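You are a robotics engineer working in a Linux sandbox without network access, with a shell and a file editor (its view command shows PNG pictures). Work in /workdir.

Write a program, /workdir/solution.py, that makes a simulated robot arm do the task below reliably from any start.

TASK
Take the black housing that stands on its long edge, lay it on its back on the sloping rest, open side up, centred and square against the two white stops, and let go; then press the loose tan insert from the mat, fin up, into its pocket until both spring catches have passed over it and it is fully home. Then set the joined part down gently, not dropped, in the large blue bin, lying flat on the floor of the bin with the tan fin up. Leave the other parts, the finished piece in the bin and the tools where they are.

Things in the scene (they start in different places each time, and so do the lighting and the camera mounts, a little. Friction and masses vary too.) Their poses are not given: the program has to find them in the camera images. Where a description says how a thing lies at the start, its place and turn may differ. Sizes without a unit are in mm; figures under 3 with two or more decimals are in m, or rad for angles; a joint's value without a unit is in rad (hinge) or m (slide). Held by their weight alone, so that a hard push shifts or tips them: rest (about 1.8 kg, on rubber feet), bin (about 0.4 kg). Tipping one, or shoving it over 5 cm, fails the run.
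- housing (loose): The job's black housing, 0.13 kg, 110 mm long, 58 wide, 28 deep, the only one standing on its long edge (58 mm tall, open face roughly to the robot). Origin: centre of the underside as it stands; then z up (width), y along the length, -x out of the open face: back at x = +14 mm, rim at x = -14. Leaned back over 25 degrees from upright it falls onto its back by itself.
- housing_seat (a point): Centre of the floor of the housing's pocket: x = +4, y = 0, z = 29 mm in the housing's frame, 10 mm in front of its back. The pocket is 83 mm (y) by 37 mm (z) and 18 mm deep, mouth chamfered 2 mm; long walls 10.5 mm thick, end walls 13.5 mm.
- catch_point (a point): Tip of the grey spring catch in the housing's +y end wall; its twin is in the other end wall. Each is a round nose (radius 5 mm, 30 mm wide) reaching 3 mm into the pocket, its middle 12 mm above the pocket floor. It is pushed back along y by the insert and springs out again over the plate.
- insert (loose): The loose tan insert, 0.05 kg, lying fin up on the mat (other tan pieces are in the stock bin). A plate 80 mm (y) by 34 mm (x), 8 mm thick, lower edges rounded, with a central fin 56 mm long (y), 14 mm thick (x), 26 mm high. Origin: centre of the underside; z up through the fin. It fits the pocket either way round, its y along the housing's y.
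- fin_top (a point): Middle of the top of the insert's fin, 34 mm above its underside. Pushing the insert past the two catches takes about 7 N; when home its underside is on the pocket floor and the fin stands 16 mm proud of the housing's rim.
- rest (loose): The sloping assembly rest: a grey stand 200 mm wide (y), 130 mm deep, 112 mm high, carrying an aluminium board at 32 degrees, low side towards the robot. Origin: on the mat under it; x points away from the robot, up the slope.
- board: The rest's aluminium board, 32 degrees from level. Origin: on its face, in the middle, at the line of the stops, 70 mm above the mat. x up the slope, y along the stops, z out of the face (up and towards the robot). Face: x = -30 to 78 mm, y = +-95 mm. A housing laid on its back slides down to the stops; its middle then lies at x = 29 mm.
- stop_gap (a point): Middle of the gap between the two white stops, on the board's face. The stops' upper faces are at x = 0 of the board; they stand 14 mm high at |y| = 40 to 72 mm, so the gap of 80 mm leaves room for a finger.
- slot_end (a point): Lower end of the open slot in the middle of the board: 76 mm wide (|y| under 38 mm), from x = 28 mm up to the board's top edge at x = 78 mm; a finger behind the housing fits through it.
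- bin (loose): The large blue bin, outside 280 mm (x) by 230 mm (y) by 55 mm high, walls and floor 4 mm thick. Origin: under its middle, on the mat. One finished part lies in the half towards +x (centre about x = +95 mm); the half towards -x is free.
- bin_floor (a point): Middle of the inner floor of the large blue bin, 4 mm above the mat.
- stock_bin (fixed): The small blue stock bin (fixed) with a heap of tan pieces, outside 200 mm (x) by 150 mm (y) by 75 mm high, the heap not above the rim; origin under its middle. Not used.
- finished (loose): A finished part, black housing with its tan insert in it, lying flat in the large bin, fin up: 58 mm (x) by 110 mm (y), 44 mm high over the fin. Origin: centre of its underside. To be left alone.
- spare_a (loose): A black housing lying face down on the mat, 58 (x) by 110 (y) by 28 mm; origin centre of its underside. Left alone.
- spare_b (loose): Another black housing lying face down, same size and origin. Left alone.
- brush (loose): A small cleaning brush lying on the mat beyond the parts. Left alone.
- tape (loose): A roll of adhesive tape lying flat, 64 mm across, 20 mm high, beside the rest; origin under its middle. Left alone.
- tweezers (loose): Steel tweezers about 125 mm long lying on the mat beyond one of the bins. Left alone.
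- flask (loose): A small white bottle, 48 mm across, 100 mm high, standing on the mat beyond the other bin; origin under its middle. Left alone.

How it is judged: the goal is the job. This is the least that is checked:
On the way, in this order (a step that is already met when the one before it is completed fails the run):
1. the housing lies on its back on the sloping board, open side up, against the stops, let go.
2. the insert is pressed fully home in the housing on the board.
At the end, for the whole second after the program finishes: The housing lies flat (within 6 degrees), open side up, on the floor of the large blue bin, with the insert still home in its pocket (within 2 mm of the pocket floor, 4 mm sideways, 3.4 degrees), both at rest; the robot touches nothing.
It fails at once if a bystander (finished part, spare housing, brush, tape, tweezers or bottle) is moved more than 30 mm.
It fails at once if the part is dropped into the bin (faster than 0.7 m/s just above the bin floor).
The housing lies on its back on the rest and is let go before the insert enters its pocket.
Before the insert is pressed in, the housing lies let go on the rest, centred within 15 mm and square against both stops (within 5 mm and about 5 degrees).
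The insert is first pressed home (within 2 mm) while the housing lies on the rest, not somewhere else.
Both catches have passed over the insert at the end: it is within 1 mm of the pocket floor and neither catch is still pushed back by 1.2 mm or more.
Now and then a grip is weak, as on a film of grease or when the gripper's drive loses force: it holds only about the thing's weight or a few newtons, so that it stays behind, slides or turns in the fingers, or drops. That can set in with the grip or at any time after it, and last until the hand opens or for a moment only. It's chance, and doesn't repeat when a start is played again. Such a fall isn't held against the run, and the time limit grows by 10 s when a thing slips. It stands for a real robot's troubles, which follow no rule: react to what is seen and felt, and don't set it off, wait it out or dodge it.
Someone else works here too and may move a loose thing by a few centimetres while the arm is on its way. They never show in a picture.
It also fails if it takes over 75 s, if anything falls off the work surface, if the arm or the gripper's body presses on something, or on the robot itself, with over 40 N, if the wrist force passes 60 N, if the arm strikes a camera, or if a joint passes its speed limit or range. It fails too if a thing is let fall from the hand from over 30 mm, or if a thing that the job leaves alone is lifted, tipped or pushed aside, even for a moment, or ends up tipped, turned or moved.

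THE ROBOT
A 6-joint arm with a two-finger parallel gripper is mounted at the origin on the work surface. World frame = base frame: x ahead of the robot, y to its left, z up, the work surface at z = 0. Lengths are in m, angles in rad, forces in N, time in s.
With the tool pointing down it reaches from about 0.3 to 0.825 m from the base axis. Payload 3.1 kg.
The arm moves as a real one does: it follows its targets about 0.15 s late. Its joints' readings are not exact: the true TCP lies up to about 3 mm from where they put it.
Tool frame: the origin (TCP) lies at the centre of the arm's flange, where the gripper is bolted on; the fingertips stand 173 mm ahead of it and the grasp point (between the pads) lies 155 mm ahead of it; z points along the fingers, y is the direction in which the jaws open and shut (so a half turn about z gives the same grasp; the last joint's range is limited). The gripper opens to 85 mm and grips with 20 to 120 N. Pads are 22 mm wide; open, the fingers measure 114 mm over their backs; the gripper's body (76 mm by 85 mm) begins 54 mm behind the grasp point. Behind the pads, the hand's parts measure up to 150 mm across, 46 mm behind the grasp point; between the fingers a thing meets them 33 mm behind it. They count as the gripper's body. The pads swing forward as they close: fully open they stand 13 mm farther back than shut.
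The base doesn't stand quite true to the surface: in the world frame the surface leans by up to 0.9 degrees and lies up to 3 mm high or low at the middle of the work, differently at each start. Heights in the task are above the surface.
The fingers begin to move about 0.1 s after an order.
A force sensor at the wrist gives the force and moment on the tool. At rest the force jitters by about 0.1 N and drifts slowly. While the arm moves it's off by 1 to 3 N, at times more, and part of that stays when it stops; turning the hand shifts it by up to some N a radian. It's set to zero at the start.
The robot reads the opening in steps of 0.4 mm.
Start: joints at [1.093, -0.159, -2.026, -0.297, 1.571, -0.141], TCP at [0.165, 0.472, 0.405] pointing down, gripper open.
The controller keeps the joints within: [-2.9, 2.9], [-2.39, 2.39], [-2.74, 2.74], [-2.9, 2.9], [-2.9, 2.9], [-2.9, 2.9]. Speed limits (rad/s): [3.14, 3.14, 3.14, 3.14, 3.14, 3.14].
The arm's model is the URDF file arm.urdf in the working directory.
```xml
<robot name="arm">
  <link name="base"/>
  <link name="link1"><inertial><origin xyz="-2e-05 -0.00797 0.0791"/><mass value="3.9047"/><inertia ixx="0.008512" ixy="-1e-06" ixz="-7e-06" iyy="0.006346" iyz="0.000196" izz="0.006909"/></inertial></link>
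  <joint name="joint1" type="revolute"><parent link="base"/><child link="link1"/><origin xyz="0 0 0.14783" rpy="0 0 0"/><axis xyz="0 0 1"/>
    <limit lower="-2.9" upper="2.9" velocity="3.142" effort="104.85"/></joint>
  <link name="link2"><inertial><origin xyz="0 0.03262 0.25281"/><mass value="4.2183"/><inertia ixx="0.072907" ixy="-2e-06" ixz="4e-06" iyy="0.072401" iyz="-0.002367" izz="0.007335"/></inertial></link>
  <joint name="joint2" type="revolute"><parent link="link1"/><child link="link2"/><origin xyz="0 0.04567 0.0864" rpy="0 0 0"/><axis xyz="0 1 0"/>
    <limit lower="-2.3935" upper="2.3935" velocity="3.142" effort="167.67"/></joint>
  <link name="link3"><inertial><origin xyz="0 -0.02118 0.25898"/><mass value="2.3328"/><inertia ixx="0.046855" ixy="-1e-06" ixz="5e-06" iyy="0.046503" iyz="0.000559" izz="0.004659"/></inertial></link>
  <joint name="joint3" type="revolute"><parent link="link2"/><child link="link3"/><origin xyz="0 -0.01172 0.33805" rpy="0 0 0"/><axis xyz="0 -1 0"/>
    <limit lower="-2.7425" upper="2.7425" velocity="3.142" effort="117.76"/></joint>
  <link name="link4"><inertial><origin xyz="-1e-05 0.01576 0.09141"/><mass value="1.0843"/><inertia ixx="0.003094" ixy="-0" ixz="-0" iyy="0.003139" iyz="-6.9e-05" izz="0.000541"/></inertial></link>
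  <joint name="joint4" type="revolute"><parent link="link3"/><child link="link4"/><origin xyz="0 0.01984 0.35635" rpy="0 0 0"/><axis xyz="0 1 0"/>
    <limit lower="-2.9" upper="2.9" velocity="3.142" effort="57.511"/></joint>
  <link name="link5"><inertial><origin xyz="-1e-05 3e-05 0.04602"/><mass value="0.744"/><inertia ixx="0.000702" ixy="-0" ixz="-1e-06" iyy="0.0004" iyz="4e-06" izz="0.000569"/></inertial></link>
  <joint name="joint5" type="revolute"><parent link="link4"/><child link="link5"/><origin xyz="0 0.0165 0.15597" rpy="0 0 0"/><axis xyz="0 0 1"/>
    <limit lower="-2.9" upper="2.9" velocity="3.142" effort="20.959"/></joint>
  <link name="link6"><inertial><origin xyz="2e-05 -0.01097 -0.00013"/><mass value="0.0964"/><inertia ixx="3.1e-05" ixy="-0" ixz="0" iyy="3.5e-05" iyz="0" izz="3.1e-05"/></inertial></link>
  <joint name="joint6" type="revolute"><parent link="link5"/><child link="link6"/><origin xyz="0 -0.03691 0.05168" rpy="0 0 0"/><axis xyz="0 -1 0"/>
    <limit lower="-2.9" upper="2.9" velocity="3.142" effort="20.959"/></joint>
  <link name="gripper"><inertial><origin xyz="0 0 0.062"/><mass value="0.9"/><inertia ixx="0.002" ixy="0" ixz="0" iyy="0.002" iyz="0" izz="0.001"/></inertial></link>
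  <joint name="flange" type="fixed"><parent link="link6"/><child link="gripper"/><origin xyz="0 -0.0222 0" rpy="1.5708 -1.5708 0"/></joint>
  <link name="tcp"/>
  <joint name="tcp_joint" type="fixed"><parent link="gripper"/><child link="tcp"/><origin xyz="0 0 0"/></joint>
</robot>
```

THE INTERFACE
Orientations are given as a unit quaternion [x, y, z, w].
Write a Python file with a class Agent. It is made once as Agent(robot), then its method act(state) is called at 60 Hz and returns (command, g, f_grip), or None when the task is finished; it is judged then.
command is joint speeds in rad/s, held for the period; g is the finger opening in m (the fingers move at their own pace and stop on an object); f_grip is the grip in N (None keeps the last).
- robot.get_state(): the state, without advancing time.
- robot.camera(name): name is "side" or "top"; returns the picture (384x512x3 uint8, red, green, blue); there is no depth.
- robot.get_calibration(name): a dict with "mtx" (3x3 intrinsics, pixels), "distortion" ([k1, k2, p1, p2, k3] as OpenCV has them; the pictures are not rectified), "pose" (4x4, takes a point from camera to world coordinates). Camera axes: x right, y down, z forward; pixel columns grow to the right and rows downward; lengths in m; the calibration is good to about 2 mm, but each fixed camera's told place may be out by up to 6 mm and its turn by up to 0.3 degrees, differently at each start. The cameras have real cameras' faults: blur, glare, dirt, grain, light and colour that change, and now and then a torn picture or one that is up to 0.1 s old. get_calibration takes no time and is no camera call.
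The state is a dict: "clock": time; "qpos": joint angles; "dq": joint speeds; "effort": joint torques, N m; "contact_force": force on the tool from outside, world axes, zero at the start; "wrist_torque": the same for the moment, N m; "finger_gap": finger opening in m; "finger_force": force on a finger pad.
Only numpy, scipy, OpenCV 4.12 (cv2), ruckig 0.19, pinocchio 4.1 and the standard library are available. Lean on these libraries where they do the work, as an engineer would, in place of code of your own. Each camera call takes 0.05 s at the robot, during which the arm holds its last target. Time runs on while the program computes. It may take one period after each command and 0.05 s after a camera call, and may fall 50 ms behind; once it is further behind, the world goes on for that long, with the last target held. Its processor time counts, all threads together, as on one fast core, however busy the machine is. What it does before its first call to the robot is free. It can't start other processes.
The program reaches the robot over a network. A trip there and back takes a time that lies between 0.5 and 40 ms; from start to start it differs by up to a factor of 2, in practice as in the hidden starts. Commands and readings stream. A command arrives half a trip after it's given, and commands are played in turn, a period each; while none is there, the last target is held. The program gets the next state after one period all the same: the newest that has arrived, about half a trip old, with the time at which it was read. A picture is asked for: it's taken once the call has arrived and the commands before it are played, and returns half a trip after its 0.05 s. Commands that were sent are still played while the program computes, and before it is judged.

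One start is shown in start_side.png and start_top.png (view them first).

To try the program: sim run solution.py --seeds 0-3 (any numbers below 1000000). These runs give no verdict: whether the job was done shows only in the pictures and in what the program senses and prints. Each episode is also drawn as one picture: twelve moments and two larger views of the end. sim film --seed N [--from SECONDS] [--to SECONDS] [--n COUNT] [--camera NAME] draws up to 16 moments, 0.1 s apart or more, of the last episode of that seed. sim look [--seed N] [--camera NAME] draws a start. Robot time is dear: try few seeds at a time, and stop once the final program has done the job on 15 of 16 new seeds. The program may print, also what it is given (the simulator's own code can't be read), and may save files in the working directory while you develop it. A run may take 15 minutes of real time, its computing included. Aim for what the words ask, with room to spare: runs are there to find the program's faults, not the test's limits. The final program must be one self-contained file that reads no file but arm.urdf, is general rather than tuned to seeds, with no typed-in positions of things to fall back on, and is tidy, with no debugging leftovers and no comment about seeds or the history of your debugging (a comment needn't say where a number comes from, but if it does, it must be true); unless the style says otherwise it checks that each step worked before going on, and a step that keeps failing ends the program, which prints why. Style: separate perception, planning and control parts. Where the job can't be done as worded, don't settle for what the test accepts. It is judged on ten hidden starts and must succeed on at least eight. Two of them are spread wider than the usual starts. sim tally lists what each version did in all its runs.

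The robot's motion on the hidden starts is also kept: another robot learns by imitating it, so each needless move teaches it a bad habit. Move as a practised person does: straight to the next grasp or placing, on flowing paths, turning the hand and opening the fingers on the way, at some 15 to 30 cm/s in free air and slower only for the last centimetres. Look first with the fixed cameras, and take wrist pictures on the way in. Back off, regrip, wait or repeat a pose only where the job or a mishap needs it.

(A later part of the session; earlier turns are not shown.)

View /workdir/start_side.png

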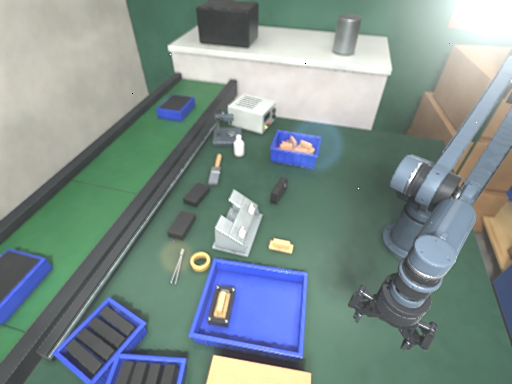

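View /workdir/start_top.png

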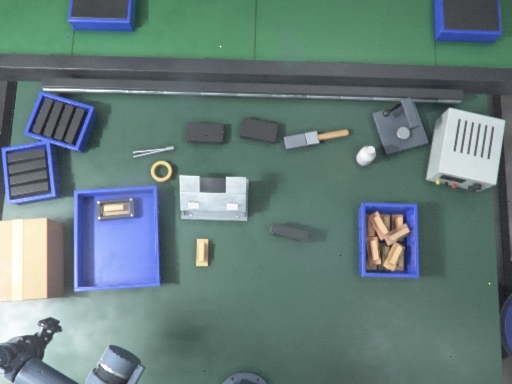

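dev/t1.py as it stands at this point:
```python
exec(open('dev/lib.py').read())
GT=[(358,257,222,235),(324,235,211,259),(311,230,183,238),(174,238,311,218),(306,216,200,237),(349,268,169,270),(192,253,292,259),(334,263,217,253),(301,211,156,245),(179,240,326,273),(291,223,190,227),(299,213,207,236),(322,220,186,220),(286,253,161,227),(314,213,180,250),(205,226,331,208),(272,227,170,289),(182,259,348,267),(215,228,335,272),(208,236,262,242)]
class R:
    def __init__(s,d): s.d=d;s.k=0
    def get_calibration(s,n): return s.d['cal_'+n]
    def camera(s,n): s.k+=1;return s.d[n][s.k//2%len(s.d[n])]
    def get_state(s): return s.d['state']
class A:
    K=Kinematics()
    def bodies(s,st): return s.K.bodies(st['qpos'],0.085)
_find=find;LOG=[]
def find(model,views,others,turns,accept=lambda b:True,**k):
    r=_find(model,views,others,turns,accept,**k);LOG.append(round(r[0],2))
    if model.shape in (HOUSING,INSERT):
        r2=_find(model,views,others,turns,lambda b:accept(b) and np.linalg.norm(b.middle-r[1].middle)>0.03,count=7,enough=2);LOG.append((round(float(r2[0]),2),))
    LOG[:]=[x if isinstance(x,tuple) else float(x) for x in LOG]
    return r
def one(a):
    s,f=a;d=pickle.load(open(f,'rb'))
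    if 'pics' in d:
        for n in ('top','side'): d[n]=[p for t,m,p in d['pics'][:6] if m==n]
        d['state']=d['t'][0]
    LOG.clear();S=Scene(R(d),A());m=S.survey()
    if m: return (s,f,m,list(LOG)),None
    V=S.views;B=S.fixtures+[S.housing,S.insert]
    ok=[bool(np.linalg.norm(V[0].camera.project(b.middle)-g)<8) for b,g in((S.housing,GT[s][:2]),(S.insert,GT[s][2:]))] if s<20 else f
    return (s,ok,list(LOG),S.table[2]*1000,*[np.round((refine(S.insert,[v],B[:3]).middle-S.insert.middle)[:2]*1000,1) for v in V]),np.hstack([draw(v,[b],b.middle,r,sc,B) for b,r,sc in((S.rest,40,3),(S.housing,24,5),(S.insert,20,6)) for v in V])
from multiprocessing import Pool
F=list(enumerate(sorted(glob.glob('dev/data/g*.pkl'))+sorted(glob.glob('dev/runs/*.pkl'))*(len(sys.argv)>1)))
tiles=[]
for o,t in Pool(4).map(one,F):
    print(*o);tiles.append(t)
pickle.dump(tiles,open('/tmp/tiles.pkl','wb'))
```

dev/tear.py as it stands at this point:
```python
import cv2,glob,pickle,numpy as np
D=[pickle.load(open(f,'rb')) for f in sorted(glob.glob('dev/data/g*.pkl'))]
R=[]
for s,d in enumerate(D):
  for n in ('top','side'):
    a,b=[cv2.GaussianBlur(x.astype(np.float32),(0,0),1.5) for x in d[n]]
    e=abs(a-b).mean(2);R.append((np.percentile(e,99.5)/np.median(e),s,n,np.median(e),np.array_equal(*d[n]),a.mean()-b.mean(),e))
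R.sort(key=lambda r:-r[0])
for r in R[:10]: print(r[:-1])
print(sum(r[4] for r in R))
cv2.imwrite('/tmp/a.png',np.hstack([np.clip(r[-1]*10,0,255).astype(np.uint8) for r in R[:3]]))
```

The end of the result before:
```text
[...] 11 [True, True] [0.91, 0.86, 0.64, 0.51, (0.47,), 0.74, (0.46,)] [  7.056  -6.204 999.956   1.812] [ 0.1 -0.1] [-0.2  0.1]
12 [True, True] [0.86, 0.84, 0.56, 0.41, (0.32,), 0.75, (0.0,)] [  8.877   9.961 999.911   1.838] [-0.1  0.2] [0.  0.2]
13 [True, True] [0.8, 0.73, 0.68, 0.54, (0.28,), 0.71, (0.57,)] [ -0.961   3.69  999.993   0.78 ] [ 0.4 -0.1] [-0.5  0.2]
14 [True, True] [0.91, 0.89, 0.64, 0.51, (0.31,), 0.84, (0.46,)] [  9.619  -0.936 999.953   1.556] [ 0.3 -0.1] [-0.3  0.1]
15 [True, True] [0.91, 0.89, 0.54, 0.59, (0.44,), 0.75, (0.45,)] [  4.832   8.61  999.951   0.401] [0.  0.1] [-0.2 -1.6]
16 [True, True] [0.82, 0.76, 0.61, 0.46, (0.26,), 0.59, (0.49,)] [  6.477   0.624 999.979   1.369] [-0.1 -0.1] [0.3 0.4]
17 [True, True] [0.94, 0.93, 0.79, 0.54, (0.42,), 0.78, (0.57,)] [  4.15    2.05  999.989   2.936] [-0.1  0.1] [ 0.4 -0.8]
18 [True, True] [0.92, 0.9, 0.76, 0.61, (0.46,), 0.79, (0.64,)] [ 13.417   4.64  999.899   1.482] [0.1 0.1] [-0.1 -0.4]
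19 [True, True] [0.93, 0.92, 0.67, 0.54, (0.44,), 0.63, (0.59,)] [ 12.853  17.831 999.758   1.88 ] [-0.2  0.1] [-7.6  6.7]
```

```bash
cd /workdir; cat > dev/t3.py <<'E'
src=open('dev/t1.py').read()
exec(src[:src.index('_find=find')])
F=sorted(glob.glob('dev/data/g*.pkl'))
tiles=[]
for s in (0,1,2,6,11,19,16,17):
    S=Scene(R(pickle.load(open(F[s],'rb'))),A());S.survey();V=S.views;O=S.fixtures;row=[]
    for m in (Body(HOUSING,S.table,posture=STANDING,tints=ON_MAT),Body(INSERT,S.table,tints=TAN)):
        C=[];find(m,V,O,HALF_CIRCLE,lambda b:C.append(b))
        C.sort(key=lambda b:-match(b,V,O))
        for b in C[:3]:
            print(s,b.middle[:2],'%.2f'%match(b,V,O),np.round([match(b,[v],O) for v in V],2),'%.2f'%in_sight(b,V,O),*[v.contrast(b,O).round(2) for v in V],(seems_black(b,V,O),seems_upright(b,V,O)) if m.shape is HOUSING else seems_tan(b,V,O))
            row+=[draw(v,[b],b.middle,28,3,O) for v in V]
    tiles.append(np.hstack(row))
cv2.imwrite('/tmp/a.png',np.vstack(tiles))
E
python dev/t3.py | sed 's/np\.//g'
```

View /tmp/a.png

```text
0 [ 0.739 -0.016] 0.52 [0.47 0.53] 1.00 [1.18 0.98 1.08] [1.27 0.72 0.97] (True_, False)
0 [0.798 0.174] 0.52 [0.5  0.49] 1.00 [1.14 0.94 1.04] [1.06 0.51 0.71] (True_, False)
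0 [ 0.743 -0.127] 0.51 [0.6  0.32] 1.00 [1.63 1.37 1.59] [1.99 1.16 1.33] (False_, True)
0 [0.486 0.087] 0.83 [0.83 0.74] 1.00 [2.12 1.49 1.29] [4.82 2.18 1.85] True
0 [ 0.752 -0.121] 0.65 [0.67 0.52] 1.00 [1.73 1.44 1.66] [3.27 1.75 2.49] True
0 [ 0.728 -0.242] 0.64 [0.64 0.55] 1.00 [1.66 1.29 1.2 ] [6.47 2.43 2.44] True
1 [ 0.477 -0.228] 0.67 [0.74 0.47] 0.95 [1.05 0.86 0.96] [0.39 0.29 0.31] (True_, True)
1 [ 0.787 -0.092] 0.55 [0.61 0.37] 0.92 [1.53 1.3  1.48] [1.48 1.12 1.3 ] (False_, True)
1 [0.412 0.081] 0.48 [0.53 0.37] 1.00 [2.05 1.46 1.25] [2.32 1.56 1.39] (False_, True)
1 [0.412 0.099] 0.85 [0.84 0.76] 1.00 [2.17 1.59 1.37] [2.25 1.59 1.63] True
1 [ 0.782 -0.205] 0.67 [0.65 0.62] 1.00 [1.52 1.15 1.07] [3.09 1.79 1.86] True
1 [ 0.798 -0.08 ] 0.61 [0.61 0.5 ] 0.90 [1.62 1.35 1.55] [2.29 1.49 1.97] True
2 [ 0.5   -0.188] 0.62 [0.48 0.74] 1.00 [0.96 0.75 0.86] [0.96 0.59 0.7 ] (True_, True)
2 [ 0.828 -0.002] 0.46 [0.42 0.46] 1.00 [1.62 1.26 1.53] [1.7  1.3  1.47] (False_, True)
2 [0.827 0.037] 0.45 [0.38 0.49] 1.00 [1.12 0.89 1.02] [1.41 1.19 1.33] (True_, True)
2 [0.475 0.188] 0.81 [0.75 0.78] 0.92 [2.3  1.65 1.46] [2.62 1.72 1.8 ] True
2 [0.84  0.004] 0.55 [0.48 0.61] 1.00 [1.9  1.44 1.73] [1.91 1.48 1.84] False
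2 [ 0.832 -0.055] 0.44 [0.4  0.45] 1.00 [1.93 1.48 1.71] [2.37 1.77 1.85] True
6 [0.414 0.143] 0.68 [0.69 0.62] 1.00 [1.05 0.83 0.95] [1.04 0.87 0.97] (True_, True)
6 [ 0.756 -0.1  ] 0.53 [0.6  0.36] 1.00 [1.58 1.38 1.61] [1.46 1.19 1.29] (False_, True)
6 [0.769 0.193] 0.48 [0.43 0.5 ] 1.00 [1.07 0.88 0.98] [1.02 0.83 0.93] (True_, False)
6 [ 0.407 -0.149] 0.81 [0.83 0.65] 1.00 [2.42 1.62 1.45] [1.47 1.17 1.22] True
6 [ 0.744 -0.214] 0.62 [0.62 0.51] 1.00 [1.57 1.15 1.04] [1.55 1.24 1.31] True
6 [ 0.764 -0.091] 0.61 [0.63 0.48] 1.00 [1.63 1.42 1.66] [1.55 1.25 1.39] False
11 [ 0.541 -0.151] 0.51 [0.6  0.33] 1.00 [0.96 0.78 0.88] [0.11 0.12 0.11] (True_, True)
11 [ 0.769 -0.152] 0.47 [0.59 0.25] 1.00 [1.72 1.38 1.63] [1.08 1.05 1.06] (True_, True)
11 [0.789 0.022] 0.45 [0.46 0.4 ] 1.00 [1.06 0.85 0.96] [1.04 0.79 0.92] (True_, False)
11 [0.475 0.121] 0.74 [0.81 0.56] 1.00 [2.19 1.64 1.45] [1.29 1.13 1.08] True
11 [ 0.782 -0.148] 0.59 [0.66 0.35] 1.00 [1.88 1.46 1.74] [1.92 1.42 1.75] False
11 [ 0.729 -0.26 ] 0.46 [0.49 0.32] 1.00 [1.26 0.96 0.9 ] [1.51 1.09 1.04] True
19 [0.486 0.109] 0.57 [0.7  0.38] 1.00 [1.04 0.83 0.94] [0.32 0.29 0.29] (True_, True)
19 [0.786 0.212] 0.49 [0.43 0.51] 1.00 [1.24 1.06 1.15] [1.01 0.74 0.87] (True_, False)
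19 [ 0.813 -0.126] 0.44 [0.53 0.26] 0.95 [1.38 1.13 1.33] [1.07 1.02 1.04] (True_, True)
19 [ 0.473 -0.047] 0.67 [0.83 0.35] 1.00 [2.35 1.66 1.42] [1.   1.   0.92] True
19 [ 0.814 -0.157] 0.60 [0.67 0.37] 1.00 [1.88 1.53 1.82] [1.69 1.34 1.56] False
19 [ 0.779 -0.276] 0.60 [0.61 0.45] 0.94 [1.48 1.07 0.98] [1.7  1.33 1.4 ] True
16 [ 0.509 -0.057] 0.46 [0.48 0.39] 1.00 [1.06 0.87 0.98] [0.05 0.14 0.09] (True_, True)
16 [ 0.631 -0.155] 0.39 [0.32 0.44] 1.00 [1.66 1.41 1.63] [1.78 1.41 1.57] (False_, True)
16 [ 0.808 -0.056] 0.35 [0.33 0.33] 0.94 [1.08 0.92 1.  ] [1.   0.75 0.88] (True_, False)
16 [0.34  0.247] 0.59 [0.75 0.38] 1.00 [2.47 1.7  1.53] [1.02 1.   0.98] True
16 [ 0.641 -0.148] 0.51 [0.51 0.43] 1.00 [1.71 1.47 1.68] [1.9  1.52 1.86] False
16 [ 0.639 -0.273] 0.49 [0.42 0.54] 1.00 [1.17 0.99 0.94] [2.09 1.44 1.32] True
17 [0.391 0.213] 0.54 [0.72 0.32] 1.00 [0.97 0.82 0.9 ] [0.63 0.52 0.53] (True_, True)
17 [ 0.728 -0.126] 0.46 [0.59 0.23] 1.00 [1.77 1.45 1.71] [1.51 1.16 1.33] (False_, True)
17 [ 0.726 -0.157] 0.42 [0.53 0.2 ] 1.00 [1.72 1.36 1.57] [1.75 1.26 1.42] (False_, True)
17 [ 0.382 -0.268] 0.78 [0.82 0.59] 1.00 [2.15 1.52 1.37] [2.18 1.63 1.5 ] True
17 [ 0.728 -0.235] 0.57 [0.59 0.43] 1.00 [1.41 1.05 0.97] [2.3  1.51 1.45] True
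17 [ 0.736 -0.128] 0.51 [0.55 0.37] 1.00 [1.92 1.52 1.82] [2.22 1.53 2.01] False
```

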